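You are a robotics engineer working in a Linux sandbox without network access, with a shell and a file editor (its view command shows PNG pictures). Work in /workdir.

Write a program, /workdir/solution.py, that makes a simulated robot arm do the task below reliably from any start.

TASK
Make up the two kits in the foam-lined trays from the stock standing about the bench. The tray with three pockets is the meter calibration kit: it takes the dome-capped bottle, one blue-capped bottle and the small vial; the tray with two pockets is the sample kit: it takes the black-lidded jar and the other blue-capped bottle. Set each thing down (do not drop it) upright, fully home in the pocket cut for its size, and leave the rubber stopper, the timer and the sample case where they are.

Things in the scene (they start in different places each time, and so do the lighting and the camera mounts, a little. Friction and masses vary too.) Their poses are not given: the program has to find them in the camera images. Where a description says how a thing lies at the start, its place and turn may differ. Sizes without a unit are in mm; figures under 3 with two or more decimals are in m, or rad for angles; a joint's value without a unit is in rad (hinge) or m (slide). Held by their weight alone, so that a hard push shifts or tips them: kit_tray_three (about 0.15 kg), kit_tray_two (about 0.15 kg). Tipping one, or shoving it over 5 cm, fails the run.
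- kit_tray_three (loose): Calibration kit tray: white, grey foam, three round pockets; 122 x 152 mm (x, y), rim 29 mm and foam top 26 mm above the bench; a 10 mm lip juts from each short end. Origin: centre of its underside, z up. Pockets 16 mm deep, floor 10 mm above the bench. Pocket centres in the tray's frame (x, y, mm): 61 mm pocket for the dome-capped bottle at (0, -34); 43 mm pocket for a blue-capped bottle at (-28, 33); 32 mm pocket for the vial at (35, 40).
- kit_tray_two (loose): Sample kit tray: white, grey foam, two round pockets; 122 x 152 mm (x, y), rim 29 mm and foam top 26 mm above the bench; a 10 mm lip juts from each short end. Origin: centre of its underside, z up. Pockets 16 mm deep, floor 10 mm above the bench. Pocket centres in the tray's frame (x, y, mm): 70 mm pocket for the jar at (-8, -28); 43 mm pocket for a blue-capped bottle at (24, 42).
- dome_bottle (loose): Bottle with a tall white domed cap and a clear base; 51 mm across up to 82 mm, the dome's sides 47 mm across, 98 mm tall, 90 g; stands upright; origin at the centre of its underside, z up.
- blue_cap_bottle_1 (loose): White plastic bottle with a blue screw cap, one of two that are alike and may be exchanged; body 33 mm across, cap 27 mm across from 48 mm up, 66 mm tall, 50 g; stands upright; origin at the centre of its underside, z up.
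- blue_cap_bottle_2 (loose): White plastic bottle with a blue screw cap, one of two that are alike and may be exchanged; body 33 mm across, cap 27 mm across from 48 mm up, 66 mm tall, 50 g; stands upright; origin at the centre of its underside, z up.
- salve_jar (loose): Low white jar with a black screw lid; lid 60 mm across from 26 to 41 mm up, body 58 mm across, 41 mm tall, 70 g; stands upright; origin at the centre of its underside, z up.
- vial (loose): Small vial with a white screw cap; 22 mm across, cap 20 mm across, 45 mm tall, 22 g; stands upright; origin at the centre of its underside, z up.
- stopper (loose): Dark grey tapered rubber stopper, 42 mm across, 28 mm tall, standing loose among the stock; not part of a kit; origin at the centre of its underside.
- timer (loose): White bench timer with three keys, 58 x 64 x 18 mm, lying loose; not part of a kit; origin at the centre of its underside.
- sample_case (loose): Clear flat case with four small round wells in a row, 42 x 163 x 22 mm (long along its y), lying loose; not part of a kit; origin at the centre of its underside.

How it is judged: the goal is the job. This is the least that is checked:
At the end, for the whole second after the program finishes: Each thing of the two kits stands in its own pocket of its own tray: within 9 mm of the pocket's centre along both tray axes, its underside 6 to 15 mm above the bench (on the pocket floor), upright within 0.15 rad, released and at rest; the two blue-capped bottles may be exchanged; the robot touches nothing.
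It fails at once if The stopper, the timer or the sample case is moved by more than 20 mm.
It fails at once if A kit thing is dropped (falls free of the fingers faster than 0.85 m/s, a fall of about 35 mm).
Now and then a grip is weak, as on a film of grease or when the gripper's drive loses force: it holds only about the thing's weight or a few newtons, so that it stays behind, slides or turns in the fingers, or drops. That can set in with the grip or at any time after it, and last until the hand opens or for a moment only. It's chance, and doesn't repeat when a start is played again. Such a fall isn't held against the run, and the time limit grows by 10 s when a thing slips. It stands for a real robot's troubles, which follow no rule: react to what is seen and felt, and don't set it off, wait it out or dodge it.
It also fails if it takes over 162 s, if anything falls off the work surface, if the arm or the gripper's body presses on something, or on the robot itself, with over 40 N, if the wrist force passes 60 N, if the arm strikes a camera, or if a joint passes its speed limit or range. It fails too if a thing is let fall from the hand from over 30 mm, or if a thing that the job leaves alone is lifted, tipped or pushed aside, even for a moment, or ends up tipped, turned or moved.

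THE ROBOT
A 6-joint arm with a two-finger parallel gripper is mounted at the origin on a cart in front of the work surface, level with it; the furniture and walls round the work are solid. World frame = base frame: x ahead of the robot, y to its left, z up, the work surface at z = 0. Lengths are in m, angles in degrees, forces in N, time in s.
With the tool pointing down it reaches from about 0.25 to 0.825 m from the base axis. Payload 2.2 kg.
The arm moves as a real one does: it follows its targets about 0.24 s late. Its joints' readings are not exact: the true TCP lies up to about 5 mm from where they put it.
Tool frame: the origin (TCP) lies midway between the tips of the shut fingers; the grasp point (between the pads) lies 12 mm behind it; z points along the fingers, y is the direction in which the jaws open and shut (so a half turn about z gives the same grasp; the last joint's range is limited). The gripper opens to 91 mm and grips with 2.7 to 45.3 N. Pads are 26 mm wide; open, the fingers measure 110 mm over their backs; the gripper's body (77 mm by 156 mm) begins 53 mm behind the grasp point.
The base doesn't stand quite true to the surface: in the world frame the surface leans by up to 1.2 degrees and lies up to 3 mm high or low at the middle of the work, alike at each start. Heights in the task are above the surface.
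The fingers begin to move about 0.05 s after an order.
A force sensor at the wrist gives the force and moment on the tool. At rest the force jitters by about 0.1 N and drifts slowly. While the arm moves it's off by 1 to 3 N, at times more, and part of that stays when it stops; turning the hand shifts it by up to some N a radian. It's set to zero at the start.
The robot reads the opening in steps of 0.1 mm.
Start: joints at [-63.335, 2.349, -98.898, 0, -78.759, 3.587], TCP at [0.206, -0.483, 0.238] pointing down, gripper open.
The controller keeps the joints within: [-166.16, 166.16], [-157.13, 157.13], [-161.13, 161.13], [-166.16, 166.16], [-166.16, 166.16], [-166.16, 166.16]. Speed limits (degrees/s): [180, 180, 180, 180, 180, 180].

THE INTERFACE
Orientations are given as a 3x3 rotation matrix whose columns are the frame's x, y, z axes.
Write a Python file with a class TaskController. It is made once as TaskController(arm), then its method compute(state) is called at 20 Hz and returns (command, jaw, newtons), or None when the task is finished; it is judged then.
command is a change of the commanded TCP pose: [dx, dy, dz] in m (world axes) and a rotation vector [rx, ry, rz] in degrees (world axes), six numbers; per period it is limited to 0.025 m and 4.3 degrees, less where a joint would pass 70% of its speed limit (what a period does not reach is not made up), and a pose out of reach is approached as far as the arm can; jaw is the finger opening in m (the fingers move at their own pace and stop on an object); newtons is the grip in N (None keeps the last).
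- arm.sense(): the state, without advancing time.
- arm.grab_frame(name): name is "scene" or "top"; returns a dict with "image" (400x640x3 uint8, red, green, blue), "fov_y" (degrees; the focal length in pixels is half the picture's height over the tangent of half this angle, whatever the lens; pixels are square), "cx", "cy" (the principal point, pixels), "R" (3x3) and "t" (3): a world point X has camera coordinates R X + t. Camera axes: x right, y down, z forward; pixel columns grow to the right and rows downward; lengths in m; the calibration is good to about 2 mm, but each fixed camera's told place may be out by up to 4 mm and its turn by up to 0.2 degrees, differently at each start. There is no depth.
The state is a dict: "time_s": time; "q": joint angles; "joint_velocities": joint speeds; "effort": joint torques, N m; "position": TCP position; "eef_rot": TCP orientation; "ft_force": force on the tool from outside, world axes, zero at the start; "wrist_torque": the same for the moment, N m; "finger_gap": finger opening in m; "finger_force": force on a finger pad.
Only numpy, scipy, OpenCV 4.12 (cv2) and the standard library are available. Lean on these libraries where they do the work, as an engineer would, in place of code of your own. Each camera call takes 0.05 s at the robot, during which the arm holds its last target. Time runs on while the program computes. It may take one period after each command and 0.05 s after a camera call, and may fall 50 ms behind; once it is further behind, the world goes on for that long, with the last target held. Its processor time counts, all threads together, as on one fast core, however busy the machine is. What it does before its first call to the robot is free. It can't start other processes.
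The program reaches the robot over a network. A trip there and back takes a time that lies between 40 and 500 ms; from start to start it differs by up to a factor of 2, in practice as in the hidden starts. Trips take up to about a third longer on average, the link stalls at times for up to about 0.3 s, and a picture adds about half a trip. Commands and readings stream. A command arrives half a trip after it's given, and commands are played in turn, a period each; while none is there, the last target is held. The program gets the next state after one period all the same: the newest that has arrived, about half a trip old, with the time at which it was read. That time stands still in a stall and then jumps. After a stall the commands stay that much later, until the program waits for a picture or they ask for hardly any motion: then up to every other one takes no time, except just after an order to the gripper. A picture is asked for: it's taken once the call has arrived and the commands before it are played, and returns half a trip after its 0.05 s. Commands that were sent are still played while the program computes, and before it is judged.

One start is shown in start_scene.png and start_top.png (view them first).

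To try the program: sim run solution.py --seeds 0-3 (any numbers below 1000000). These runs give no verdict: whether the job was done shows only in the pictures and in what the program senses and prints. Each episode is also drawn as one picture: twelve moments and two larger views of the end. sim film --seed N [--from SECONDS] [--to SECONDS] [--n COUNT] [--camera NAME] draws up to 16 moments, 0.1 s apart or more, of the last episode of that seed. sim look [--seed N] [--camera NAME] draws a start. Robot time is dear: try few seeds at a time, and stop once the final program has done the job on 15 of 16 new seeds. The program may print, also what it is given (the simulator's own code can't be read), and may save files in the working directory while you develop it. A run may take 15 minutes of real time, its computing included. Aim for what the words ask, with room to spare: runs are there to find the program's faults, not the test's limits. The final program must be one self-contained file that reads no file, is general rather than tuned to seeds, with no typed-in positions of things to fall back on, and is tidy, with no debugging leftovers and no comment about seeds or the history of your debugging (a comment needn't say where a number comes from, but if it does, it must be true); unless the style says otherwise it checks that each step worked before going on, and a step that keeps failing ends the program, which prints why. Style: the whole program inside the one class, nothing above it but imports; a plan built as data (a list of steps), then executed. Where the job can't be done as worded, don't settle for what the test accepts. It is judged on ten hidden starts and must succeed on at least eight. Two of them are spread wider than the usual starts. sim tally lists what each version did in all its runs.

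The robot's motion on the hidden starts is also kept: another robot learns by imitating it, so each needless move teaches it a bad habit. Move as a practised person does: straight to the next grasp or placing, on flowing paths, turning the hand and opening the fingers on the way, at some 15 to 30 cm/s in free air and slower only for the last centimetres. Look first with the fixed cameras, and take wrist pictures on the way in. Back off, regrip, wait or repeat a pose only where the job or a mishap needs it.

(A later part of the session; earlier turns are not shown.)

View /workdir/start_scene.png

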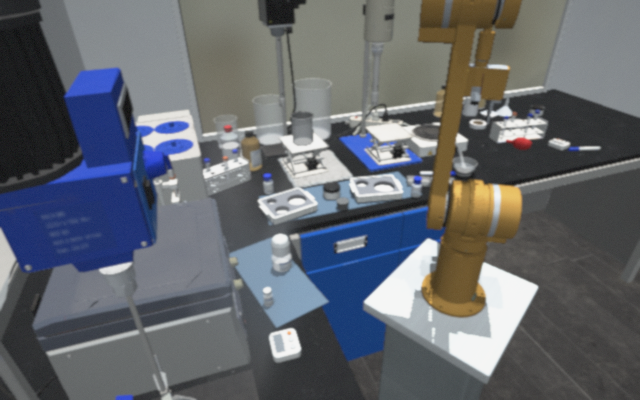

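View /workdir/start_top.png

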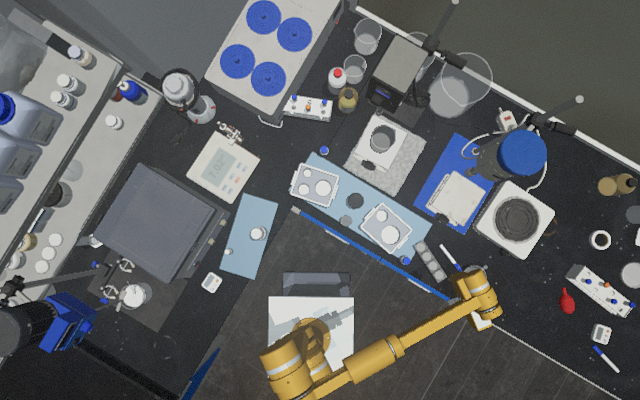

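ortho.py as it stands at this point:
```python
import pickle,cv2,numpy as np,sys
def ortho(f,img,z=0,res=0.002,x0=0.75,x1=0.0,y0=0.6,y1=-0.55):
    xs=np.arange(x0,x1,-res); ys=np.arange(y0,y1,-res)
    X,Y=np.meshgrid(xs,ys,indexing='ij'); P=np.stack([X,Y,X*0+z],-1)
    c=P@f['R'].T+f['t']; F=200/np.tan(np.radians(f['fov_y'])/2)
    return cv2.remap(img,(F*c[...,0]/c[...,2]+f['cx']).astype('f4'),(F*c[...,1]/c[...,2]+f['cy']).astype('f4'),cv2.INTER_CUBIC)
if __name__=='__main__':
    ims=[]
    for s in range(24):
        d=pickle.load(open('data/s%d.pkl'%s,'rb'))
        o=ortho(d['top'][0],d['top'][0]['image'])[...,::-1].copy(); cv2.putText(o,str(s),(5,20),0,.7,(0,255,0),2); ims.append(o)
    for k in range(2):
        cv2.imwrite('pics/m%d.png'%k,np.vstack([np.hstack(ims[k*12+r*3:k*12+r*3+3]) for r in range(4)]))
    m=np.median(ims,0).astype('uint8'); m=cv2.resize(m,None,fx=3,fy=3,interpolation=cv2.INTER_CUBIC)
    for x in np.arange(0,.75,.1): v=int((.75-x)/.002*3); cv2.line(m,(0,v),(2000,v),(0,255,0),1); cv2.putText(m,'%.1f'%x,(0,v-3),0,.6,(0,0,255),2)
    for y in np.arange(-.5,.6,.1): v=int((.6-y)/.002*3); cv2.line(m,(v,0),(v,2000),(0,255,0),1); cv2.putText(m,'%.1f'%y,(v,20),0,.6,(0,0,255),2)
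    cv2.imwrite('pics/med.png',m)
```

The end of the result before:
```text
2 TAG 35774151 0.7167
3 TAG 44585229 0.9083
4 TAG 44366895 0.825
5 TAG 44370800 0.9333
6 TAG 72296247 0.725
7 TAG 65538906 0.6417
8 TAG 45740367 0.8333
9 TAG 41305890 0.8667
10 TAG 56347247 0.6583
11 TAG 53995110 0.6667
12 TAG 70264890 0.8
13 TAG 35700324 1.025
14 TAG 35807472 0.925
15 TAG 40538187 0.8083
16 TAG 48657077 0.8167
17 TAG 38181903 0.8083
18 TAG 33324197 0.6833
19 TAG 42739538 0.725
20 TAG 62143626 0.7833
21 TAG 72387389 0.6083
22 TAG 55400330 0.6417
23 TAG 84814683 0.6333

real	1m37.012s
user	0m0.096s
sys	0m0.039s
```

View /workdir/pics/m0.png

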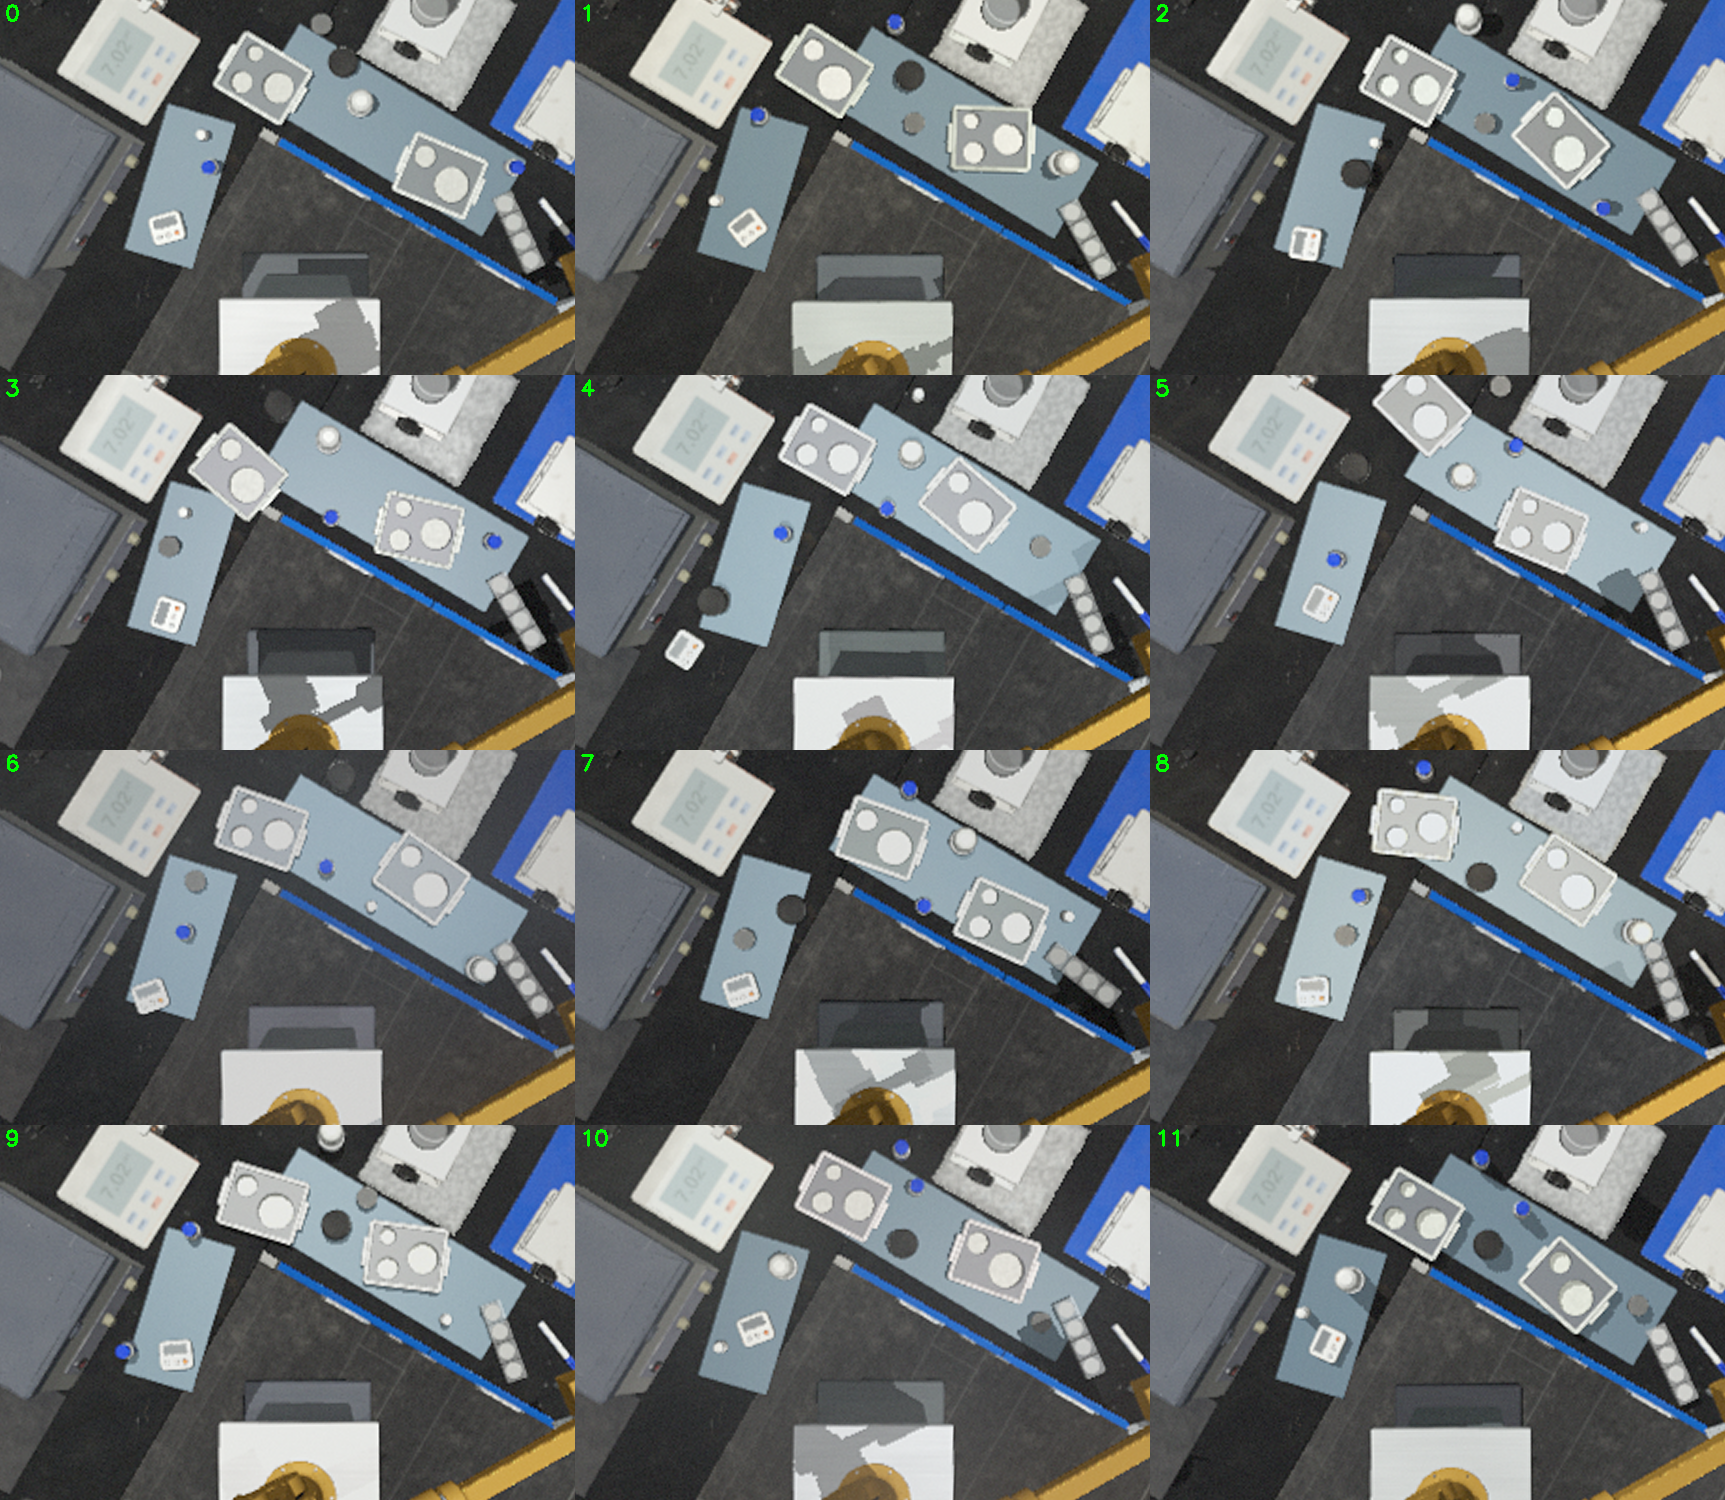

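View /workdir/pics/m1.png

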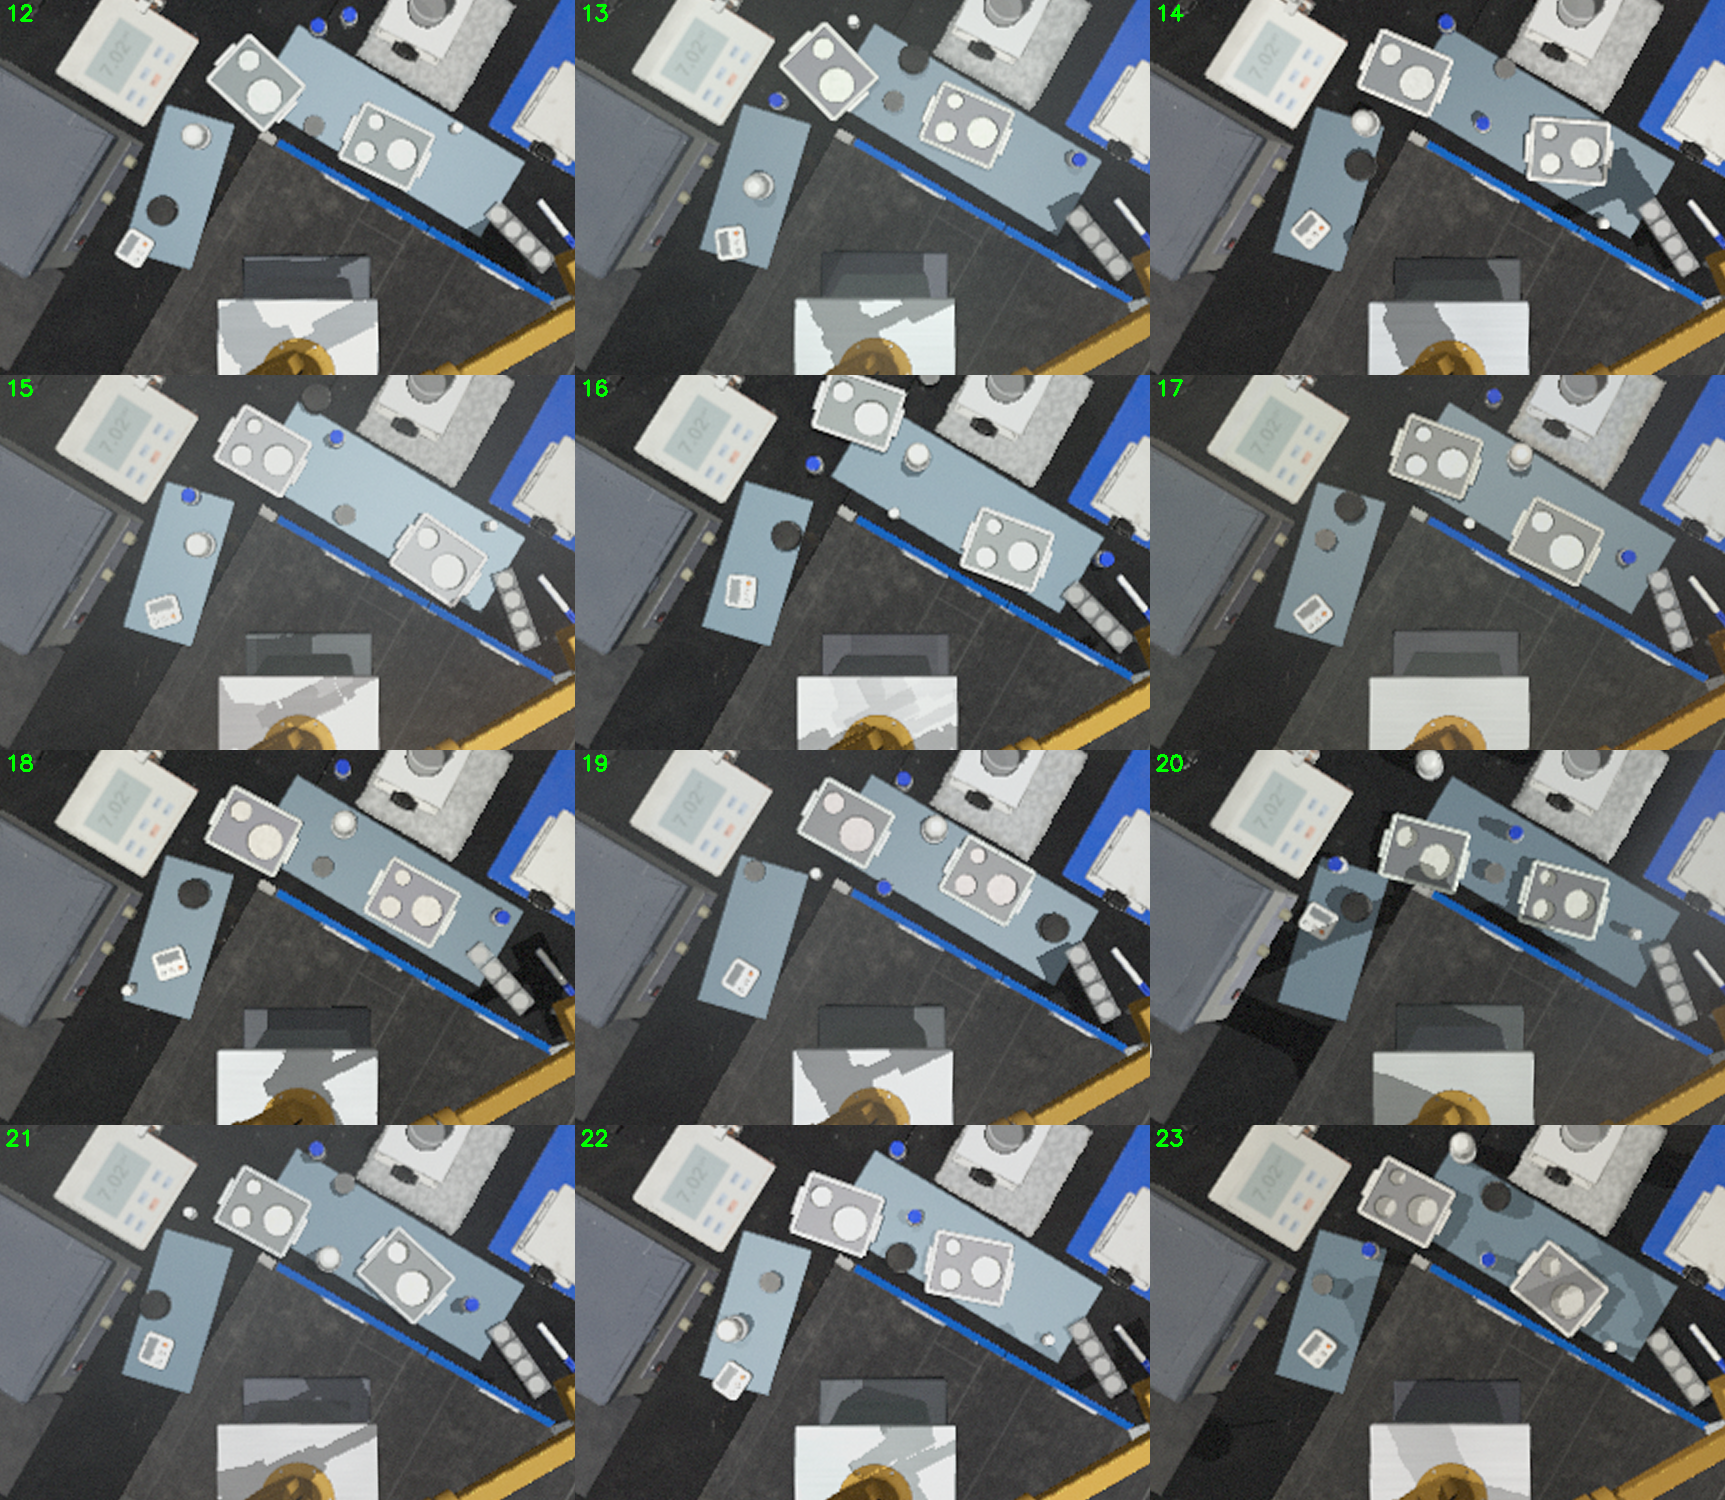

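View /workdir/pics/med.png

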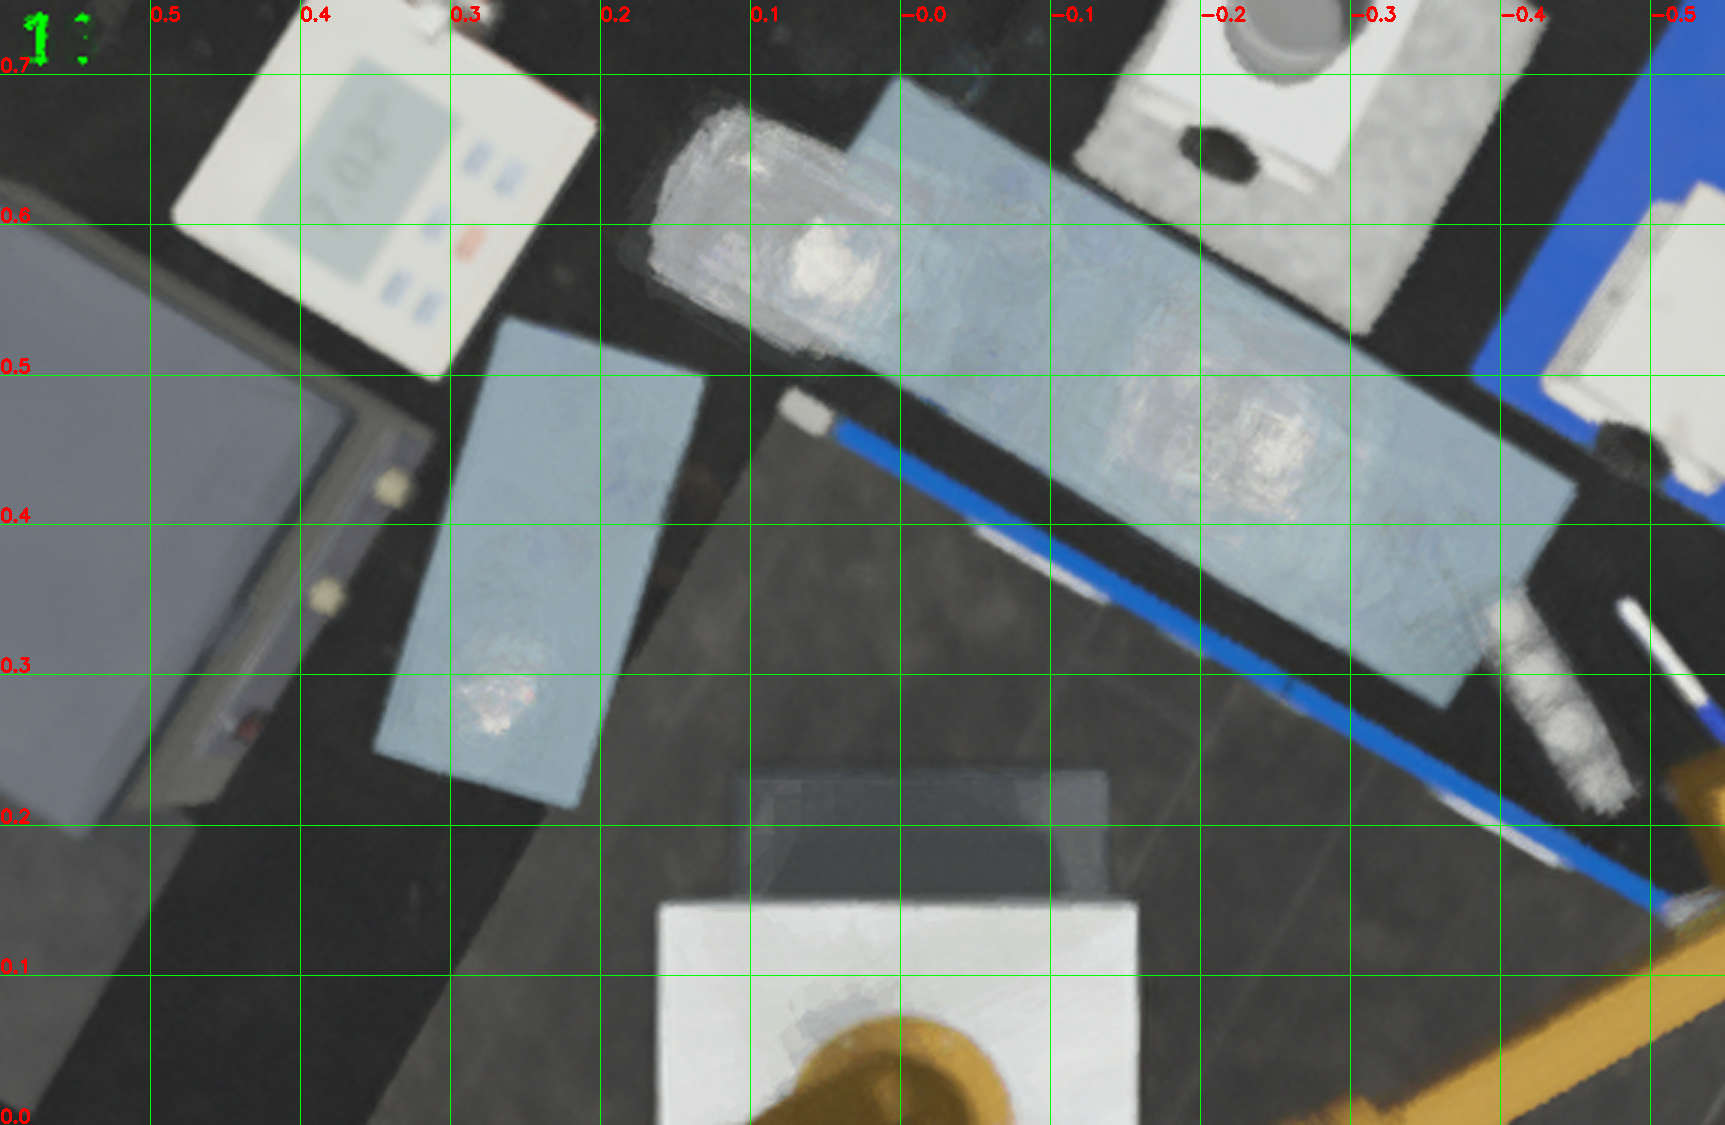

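```bash
cd /workdir; cat > an1.py <<'E'
import pickle,cv2,numpy as np
from ortho import ortho
D=[pickle.load(open('data/s%d.pkl'%s,'rb')) for s in range(24)]
for n in ('top','scene'):
    C=np.array([-d[n][0]['R'].T@d[n][0]['t'] for d in D]); print(n,C.mean(0),C.std(0), set((d[n][0]['fov_y'],d[n][0]['cx']) for d in D))
ims=[]
for s in (0,3,6,9,20,23):
    ims.append(cv2.resize(D[s]['scene'][0]['image'][130:380,190:480,::-1],None,fx=2.2,fy=2.2,interpolation=cv2.INTER_CUBIC))
cv2.imwrite('pics/a.png',np.vstack([np.hstack(ims[:3]),np.hstack(ims[3:])]))
cv2.imwrite('pics/b.png',np.vstack([cv2.resize(D[0][n][0]['image'][...,::-1],None,fx=2.5,fy=2.5,interpolation=cv2.INTER_CUBIC) for n in ('top','scene')]))
m=[np.median([ortho(d[n][0],d[n][0]['image'],res=.001,x0=.85) for d in D],0).astype('uint8')[...,::-1] for n in ('top','scene')]
cv2.imwrite('pics/c.png',np.vstack(m))
E
python3 an1.py
```

View /workdir/pics/a.png

View /workdir/pics/b.png

View /workdir/pics/c.png

```text
top [ 0.42050574 -0.08067097  1.73061759] [0.01164932 0.00828621 0.01383289] {(47.22175391053638, 321.2597225280779)}
scene [-0.22030976  0.73118273  0.74215807] [0.01071838 0.01070016 0.0105434 ] {(53.64551661498973, 316.09771289842007)}
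```

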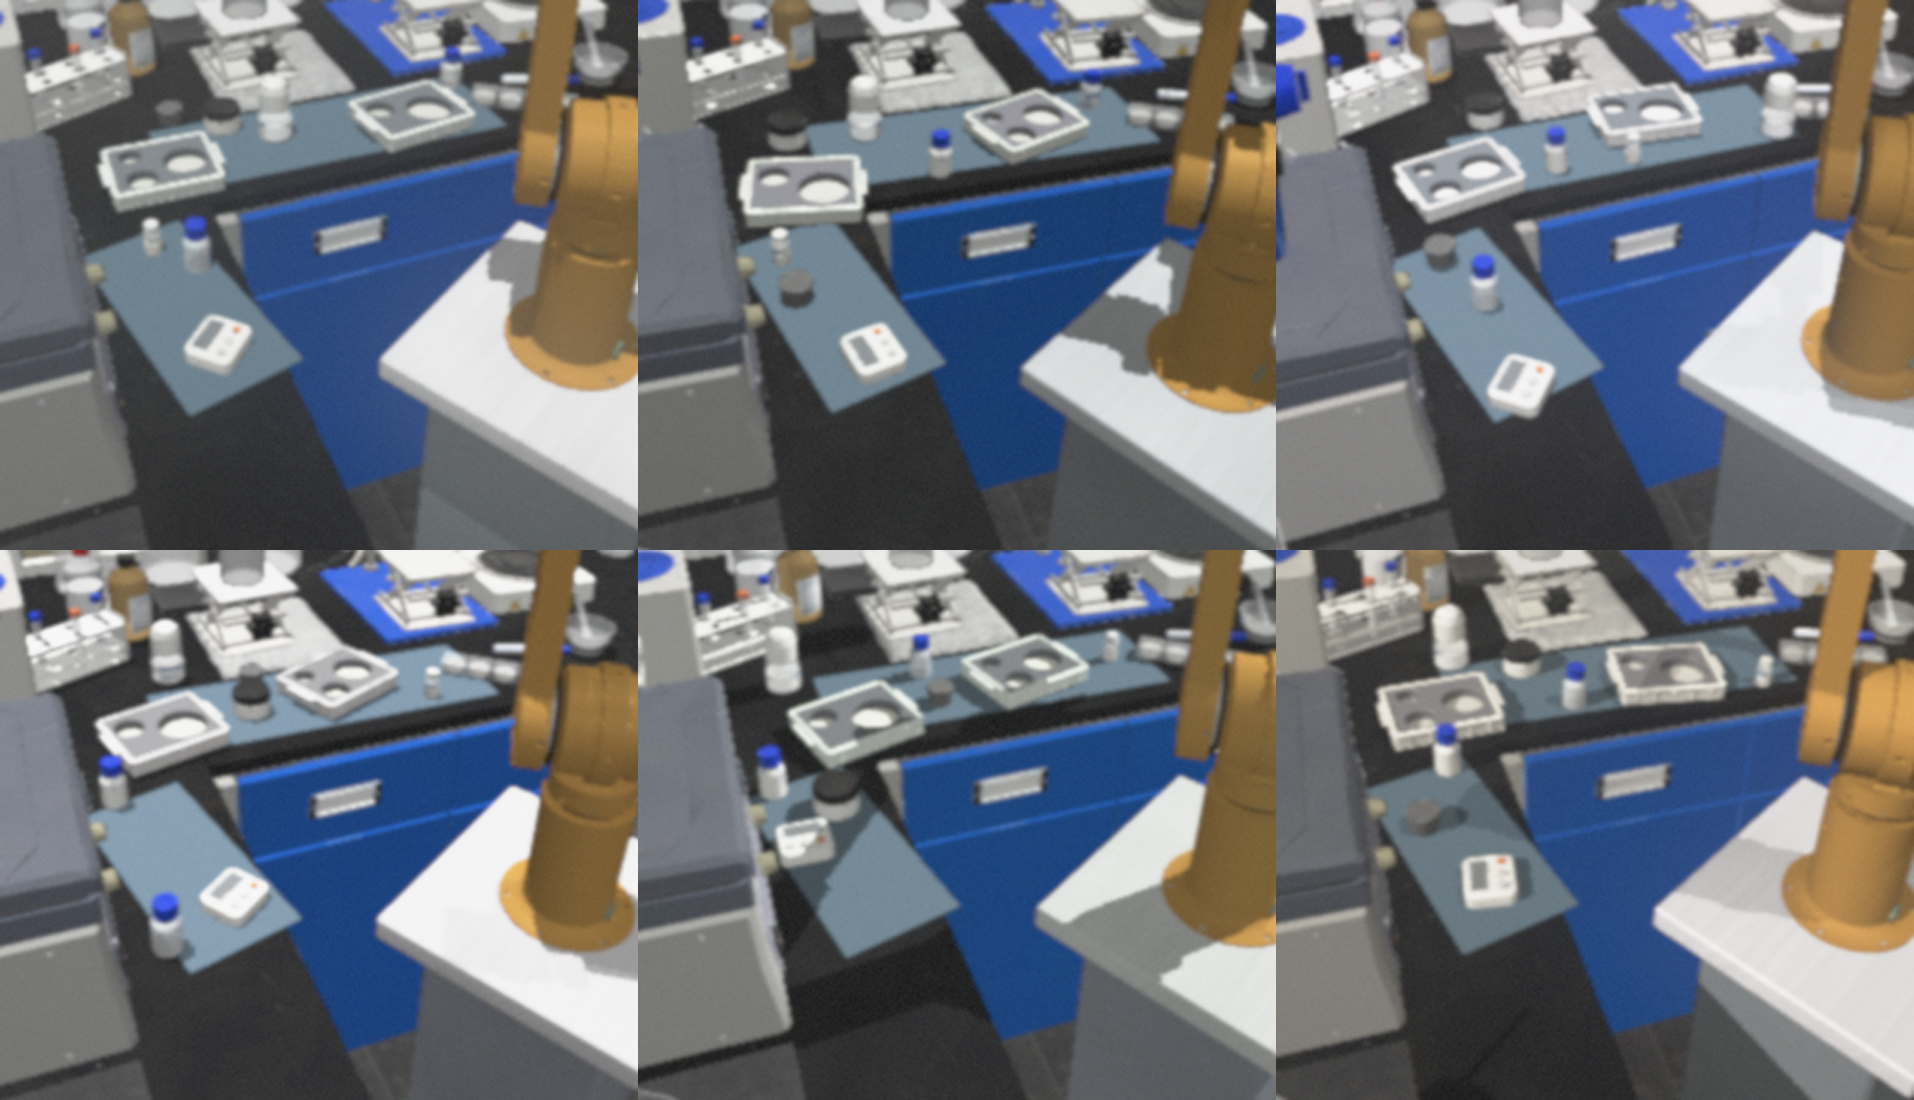

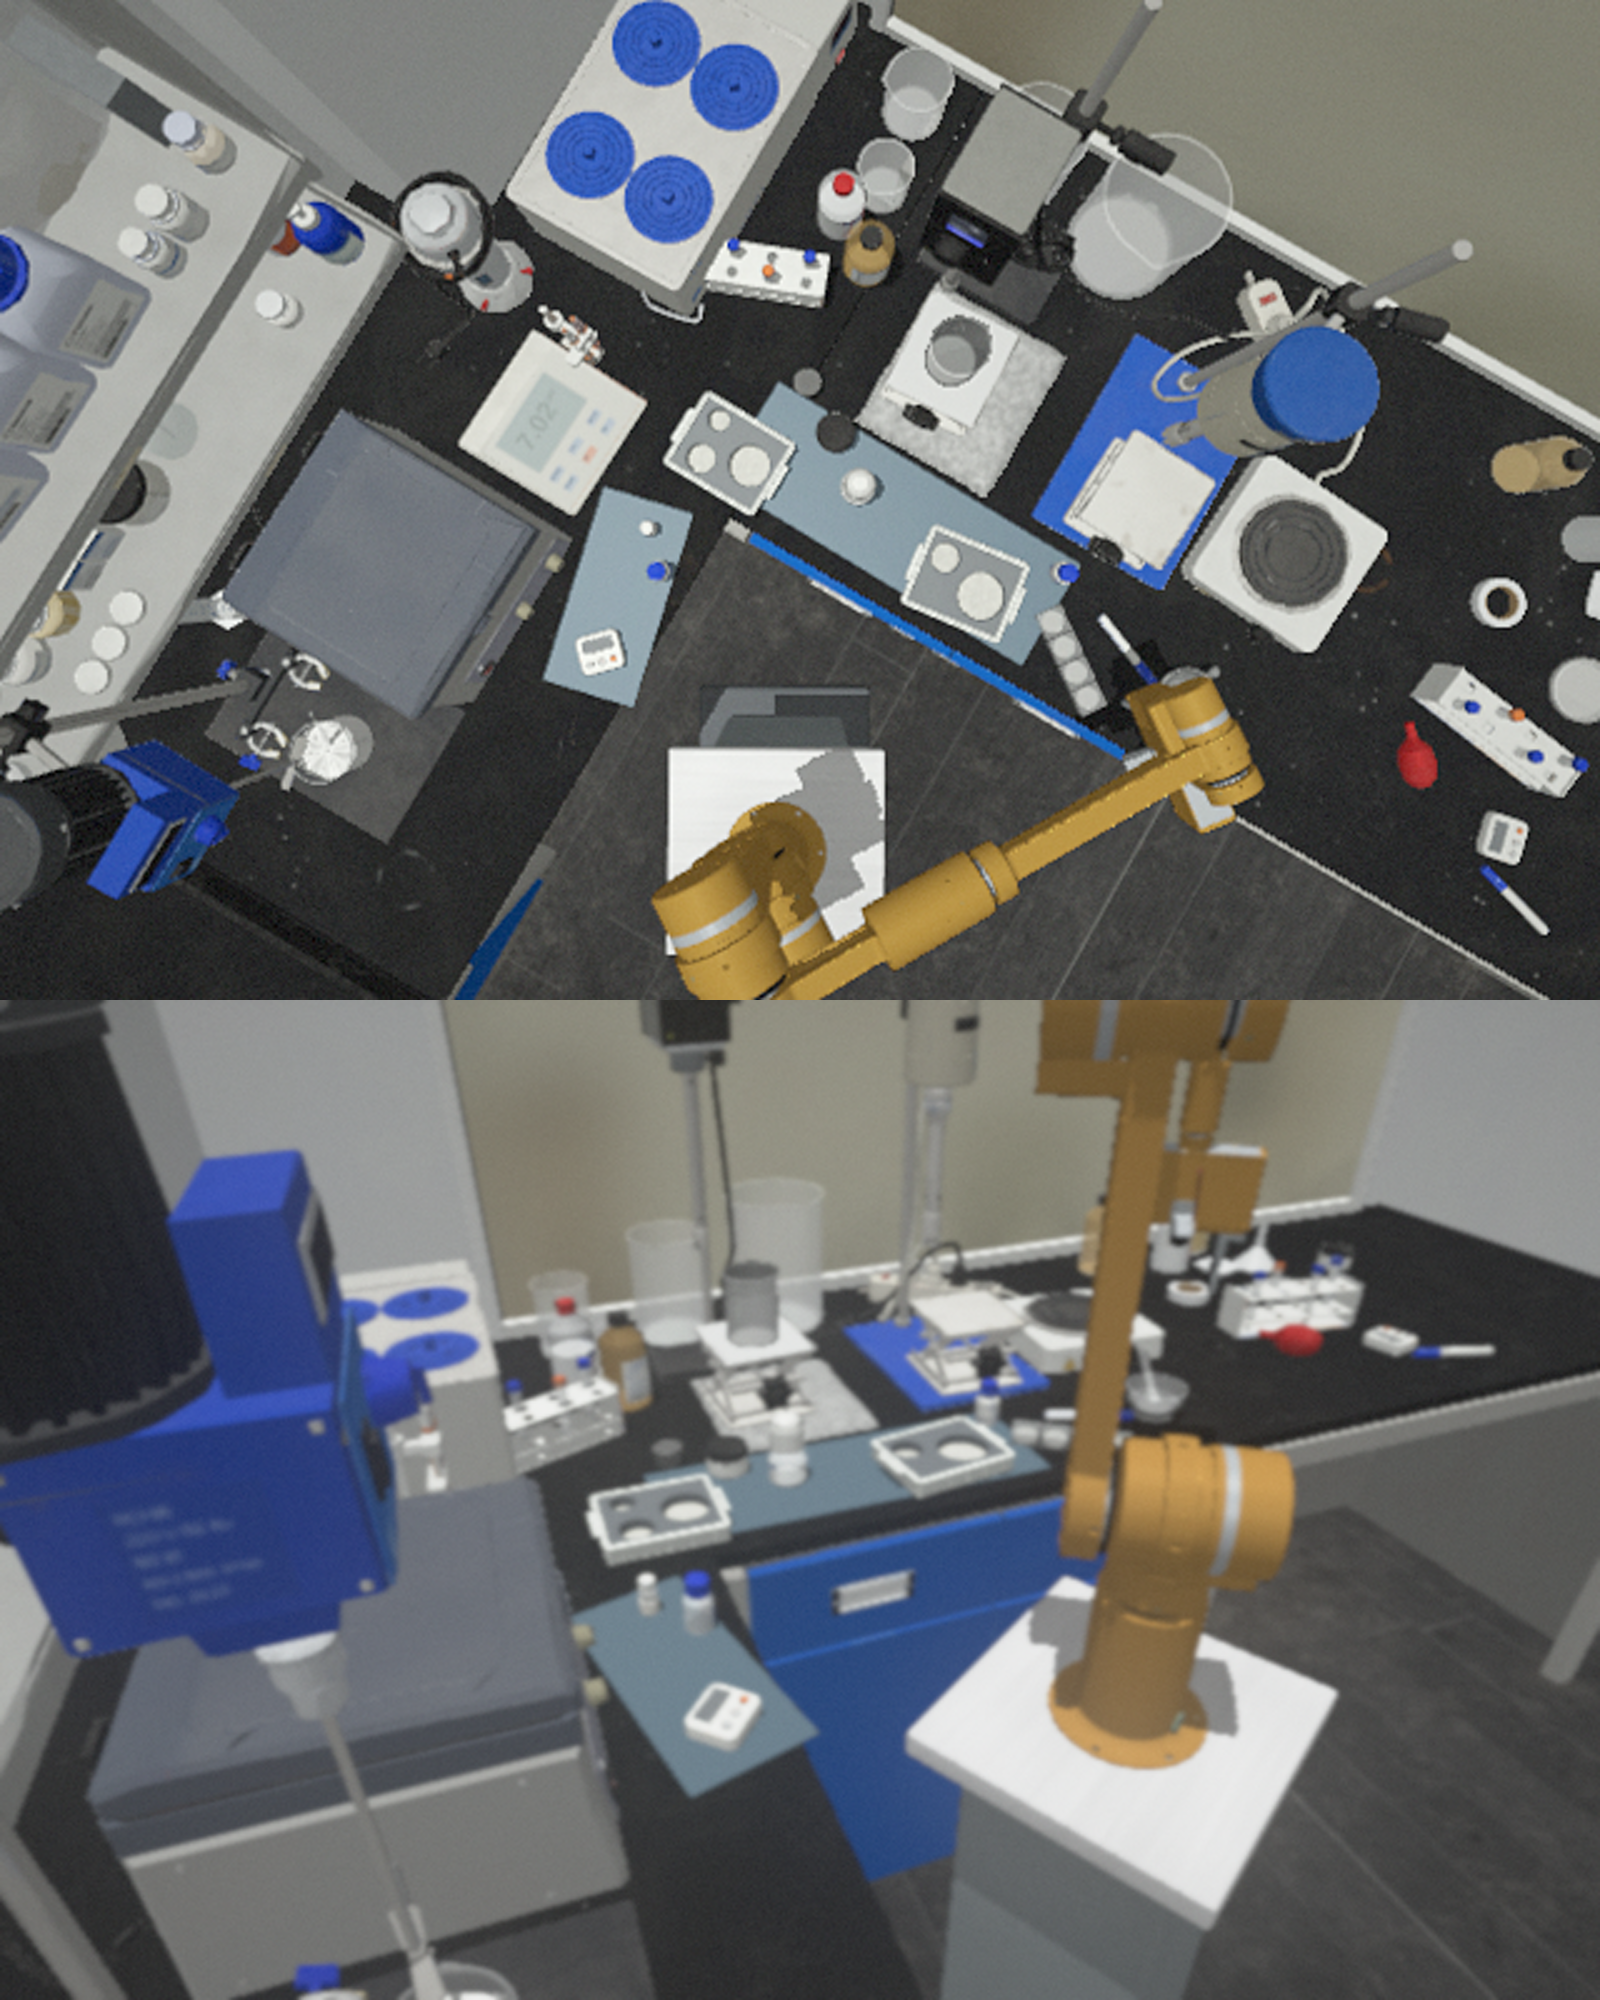

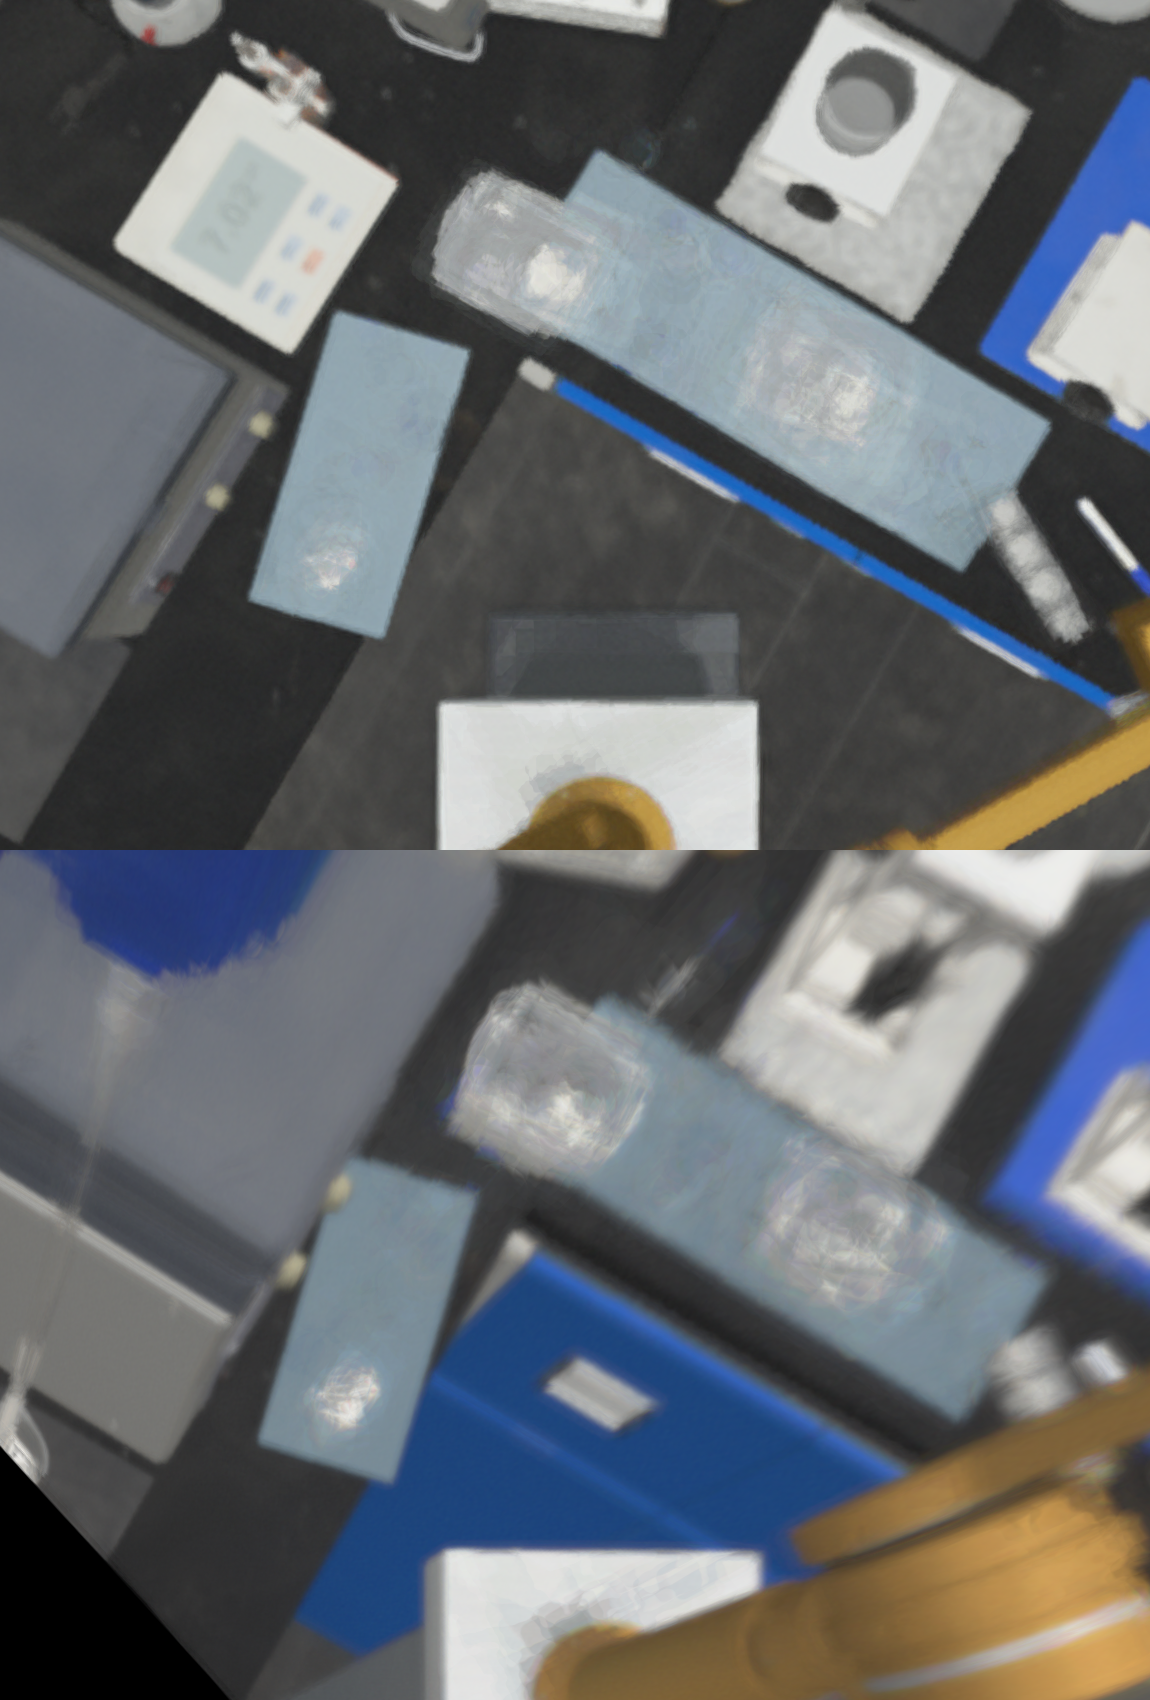

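```bash
cd /workdir; cat > ba.py <<'E'
import pickle,cv2,numpy as np
from scipy.optimize import least_squares
from scipy.spatial.transform import Rotation as Ro
from scipy.ndimage import map_coordinates
D=[pickle.load(open('data/s%d.pkl'%s,'rb')) for s in range(24)]
px=lambda u,v:(.85-v/1000,.6-u/1000)
Q=np.array([[px(337,311),px(470,351),px(383,638),px(250,599)],[px(599,150),px(1051,425),px(963,571),px(511,296)],[px(439,702),px(759,702),px(759,1010),px(439,1010)]])
def proj(f,P,e=np.zeros(6),k=0):
    C=-f['R'].T@f['t']+e[:3]; R=Ro.from_rotvec(e[3:]).as_matrix()@f['R']
    c=(P-C)@R.T; F=200/np.tan(np.radians(f['fov_y'])/2); n=c[...,:2]/c[...,2:]
    return F*n*(1+k*(n**2).sum(-1,keepdims=True))+[f['cx'],f['cy']]
def unpack(g):
    q=g[:24].reshape(3,4,2); pl=g[24:27]
    z=pl[0]+pl[1]*(q[...,0]-.5)+pl[2]*q[...,1]; z[2]=g[27]
    return np.dstack([q,z]),g[28:30]
g=np.r_[Q.ravel(),-.002,0.01,-.015,0,0,0]; E=np.zeros((24,2,6))
for it in range(3):
    P,K=unpack(g); obs={}
    for s,d in enumerate(D):
        for ci,n in enumerate(('top','scene')):
            f=d[n][0]; im=np.mean([x['image'] for x in d[n]],0).mean(2); o=[]
            for a in range(3):
                cen=proj(f,P[a].mean(0),E[s,ci],K[ci])
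                for b in range(4):
                    if a==2 and (b==2 or (ci==1 and b==3)): continue
                    A,B=P[a,b],P[a,(b+1)%4]; ts=np.linspace(.06,.94,int(np.linalg.norm(A-B)/.012))
                    uv=proj(f,A+ts[:,None]*(B-A),E[s,ci],K[ci]); t=uv[-1]-uv[0]; nr=np.array([t[1],-t[0]])/np.linalg.norm(t)
                    if nr@(uv[0]-cen)<0: nr=-nr
                    w=np.arange(-5,5.01,.25)
                    tt=t/np.linalg.norm(t)
                    pr=np.mean([map_coordinates(im,(uv[:,None]+w[:,None]*nr+j*tt)[...,::-1].transpose(2,0,1),order=1) for j in(-1,0,1)],0)
                    for i in range(len(ts)):
                        hi,lo=pr[i,:6].mean(),pr[i,-6:].mean()
                        if hi-lo<40 or lo>80 or np.diff(pr[i]).max()>2.5 or (a<2 and hi>190): continue
                        off=((pr[i]-lo)/(hi-lo)).mean()*10.25-5.125
                        o.append((a,b,ts[i],*(uv[i]+off*nr),*nr))
            obs[s,ci]=np.array(o)
    def r1(g,e,s,ci):
        P,K=unpack(g); o=obs[s,ci]; a=o[:,0].astype(int); b=o[:,1].astype(int)
        X=P[a,b]+o[:,2:3]*(P[a,(b+1)%4]-P[a,b])
        r=((proj(D[s][('top','scene')[ci]][0],X,e,K[ci])-o[:,3:5])*o[:,5:7]).sum(1)/.3
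        r=np.sign(r)*np.sqrt(np.log1p(r*r))
        return np.r_[r,e[:3]/.002,e[3:]/.0015]
    def res(x):
        return np.concatenate([r1(x[:30],x[30:].reshape(24,2,6)[s,ci],s,ci) for s in range(24) for ci in range(2)]+[(x[:24]-Q.ravel())/.02])
    from scipy.sparse import lil_matrix
    N=sum(len(o)+6 for o in obs.values())+24; S=lil_matrix((N,30+288)); S[:,:30]=1; i=0
    for s in range(24):
        for ci in range(2):
            m=len(obs[s,ci])+6; j=30+(s*2+ci)*6; S[i:i+m,j:j+6]=1; i+=m
    x=np.r_[g,E.ravel()]
    from scipy.optimize._numdiff import approx_derivative,group_columns
    grp=group_columns(S)
    for k in range(12):
        J=approx_derivative(res,x,sparsity=(S,grp),abs_step=1e-6,method='2-point'); r=res(x)
        x=x-np.linalg.solve((J.T@J).toarray(),J.T@r)*.7
    g=x[:30];E=x[30:].reshape(24,2,6)
    print(it,N,np.std(r),g[24:].round(4))
np.set_printoptions(suppress=True,precision=4)
P,K=unpack(g);print(P); print(np.linalg.norm(P-np.roll(P,1,1),axis=2)); print(E.std(0),E.mean(0))
pickle.dump((g,E),open('ba.pkl','wb'))
E
time python3 ba.py
```

```bash
cd /workdir; cat > exp1.py <<'E'
import numpy as np, pickle
from scipy.spatial.transform import Rotation as Ro
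class TaskController:
    def __init__(s, arm):
        s.arm=arm; s.g=None; s.log=[]; s.pics=[]; s.jaw=.09
    def compute(s, st):
        s.st=st
        if s.g is None:
            s.p=np.array(st['position']); s.R=np.array(st['eef_rot']); s.g=s.run()
        try: c=next(s.g)
        except StopIteration:
            tag='%08d'%(abs(s.pics[0][1]['t'][0])*1e9); print('TAG',tag)
            pickle.dump((s.log,s.pics),open('/workdir/data/e%s.pkl'%tag,'wb')); return None
        s.log.append((st,s.p.copy(),s.jaw)); return c,s.jaw,20
    def go(s,p,yaw,v=.25):
        R=Ro.from_euler('z',yaw,degrees=True).as_matrix()@np.diag([1,-1,-1]); p=np.array(p,float)
        d=p-s.p; w=Ro.from_matrix(R@s.R.T).as_rotvec(degrees=True); n=int(max(np.linalg.norm(d)/v,np.linalg.norm(w)/50)*1.5*20)+6
        u=np.linspace(0,1,n+1); u=np.diff(3*u*u-2*u**3)
        for k in u:
            s.p=s.p+d*k; yield np.r_[d*k,w*k]
        s.R=R
    def wait(s,n):
        for i in range(n): yield np.zeros(6)
    def snap(s):
        yield from s.wait(12)
        s.pics.append((s.st,s.arm.grab_frame('top'),s.arm.grab_frame('scene'),s.arm.sense()))
    def touch(s):
        yield from s.wait(10)
        f0=s.st['ft_force'][2]
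        while s.st['ft_force'][2]-f0<2 and s.p[2]>-.02:
            s.p=s.p+[0,0,-.0004]; yield np.array([0,0,-.0004,0,0,0])
        print('touch',s.st['position'],s.p,s.st['ft_force'])
        yield from s.wait(8)
        print('   ',s.st['position'],s.p,s.st['ft_force'])
    def run(s):
        yield from s.snap()
        for x,y,yaw in ((.36,-.31,-40),(.51,-.08,-10),(.70,.0,0),(.37,.25,60)):
            yield from s.go([x,y,.15],yaw)
            s.jaw=.09
            yield from s.snap()
            s.jaw=0
            yield from s.go([x,y,.016],yaw)
            yield from s.touch()
            yield from s.go([x,y,.04],yaw)
            yield from s.snap()
            yield from s.go([x,y,.15],yaw)
E
python3 - <<'E'
import pickle,cv2,numpy as np
from ortho import ortho
ims=[]
for s in range(24):
    d=pickle.load(open('/workdir/data/s%d.pkl'%s,'rb')); ims.append(ortho(d['top'][0],d['top'][0]['image'],x0=.8).astype(float))
m=np.median(ims,0)
for s in range(24):
    df=cv2.GaussianBlur(np.abs(ims[s]-m).max(2),(0,0),1.5)
    print(s,[int(df[int((.8-x)/.002)-10:int((.8-x)/.002)+11,int((.6-y)/.002)-10:int((.6-y)/.002)+11].max()) for x,y in ((.36,-.31),(.51,-.08),(.7,0),(.37,.25))])
E
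```

```text
0 6058 0.6293715804579588 [0.0037 0.0025 0.0132 0.0025 0.0546 0.0367]
1 6435 0.5941205497729987 [ 0.0041 -0.0021  0.0168  0.003   0.0329  0.0209]
2 6416 0.5897283869748096 [ 0.0041 -0.0022  0.0169  0.0031  0.0407  0.026 ]
[[[ 0.5396  0.2628  0.0084]
  [ 0.4994  0.1277  0.0062]
  [ 0.2115  0.2141  0.0083]
  [ 0.2516  0.3483  0.0105]]

 [[ 0.6999  0.0017  0.0037]
  [ 0.4268 -0.4527 -0.0034]
  [ 0.276  -0.3624 -0.0016]
  [ 0.5489  0.0929  0.0055]]

 [[ 0.1513  0.1602  0.0031]
  [ 0.1505 -0.1579  0.0031]
  [-0.1607 -0.1575  0.0031]
  [-0.1604  0.1603  0.0031]]]
[[0.3004 0.141  0.3006 0.1401]
 [0.1764 0.5302 0.1758 0.5309]
 [0.3117 0.318  0.3112 0.3179]]
[[0.0011 0.0012 0.0017 0.001  0.0011 0.0015]
 [0.0016 0.0014 0.0015 0.0013 0.0009 0.0015]] [[-0.0001 -0.0002 -0.0001  0.0001 -0.0002 -0.0003]
 [ 0.0001  0.0002  0.0001 -0.0002  0.0002  0.0005]]

real	0m26.982s
user	0m26.867s
sys	0m0.529s
```

```text
0 [71, 25, 31, 9]
1 [31, 64, 90, 23]
2 [97, 83, 185, 8]
3 [54, 29, 75, 36]
4 [19, 66, 67, 22]
5 [50, 37, 164, 96]
6 [18, 67, 48, 85]
7 [69, 66, 33, 66]
8 [25, 111, 44, 37]
9 [78, 115, 76, 13]
10 [89, 108, 28, 69]
11 [76, 125, 93, 65]
12 [23, 76, 75, 106]
13 [11, 70, 39, 90]
14 [96, 93, 152, 19]
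15 [82, 42, 85, 20]
16 [80, 22, 184, 48]
17 [38, 23, 54, 27]
18 [26, 51, 50, 72]
19 [57, 15, 48, 9]
20 [47, 86, 139, 88]
21 [71, 84, 122, 98]
22 [21, 112, 43, 53]
23 [78, 100, 183, 38]
```

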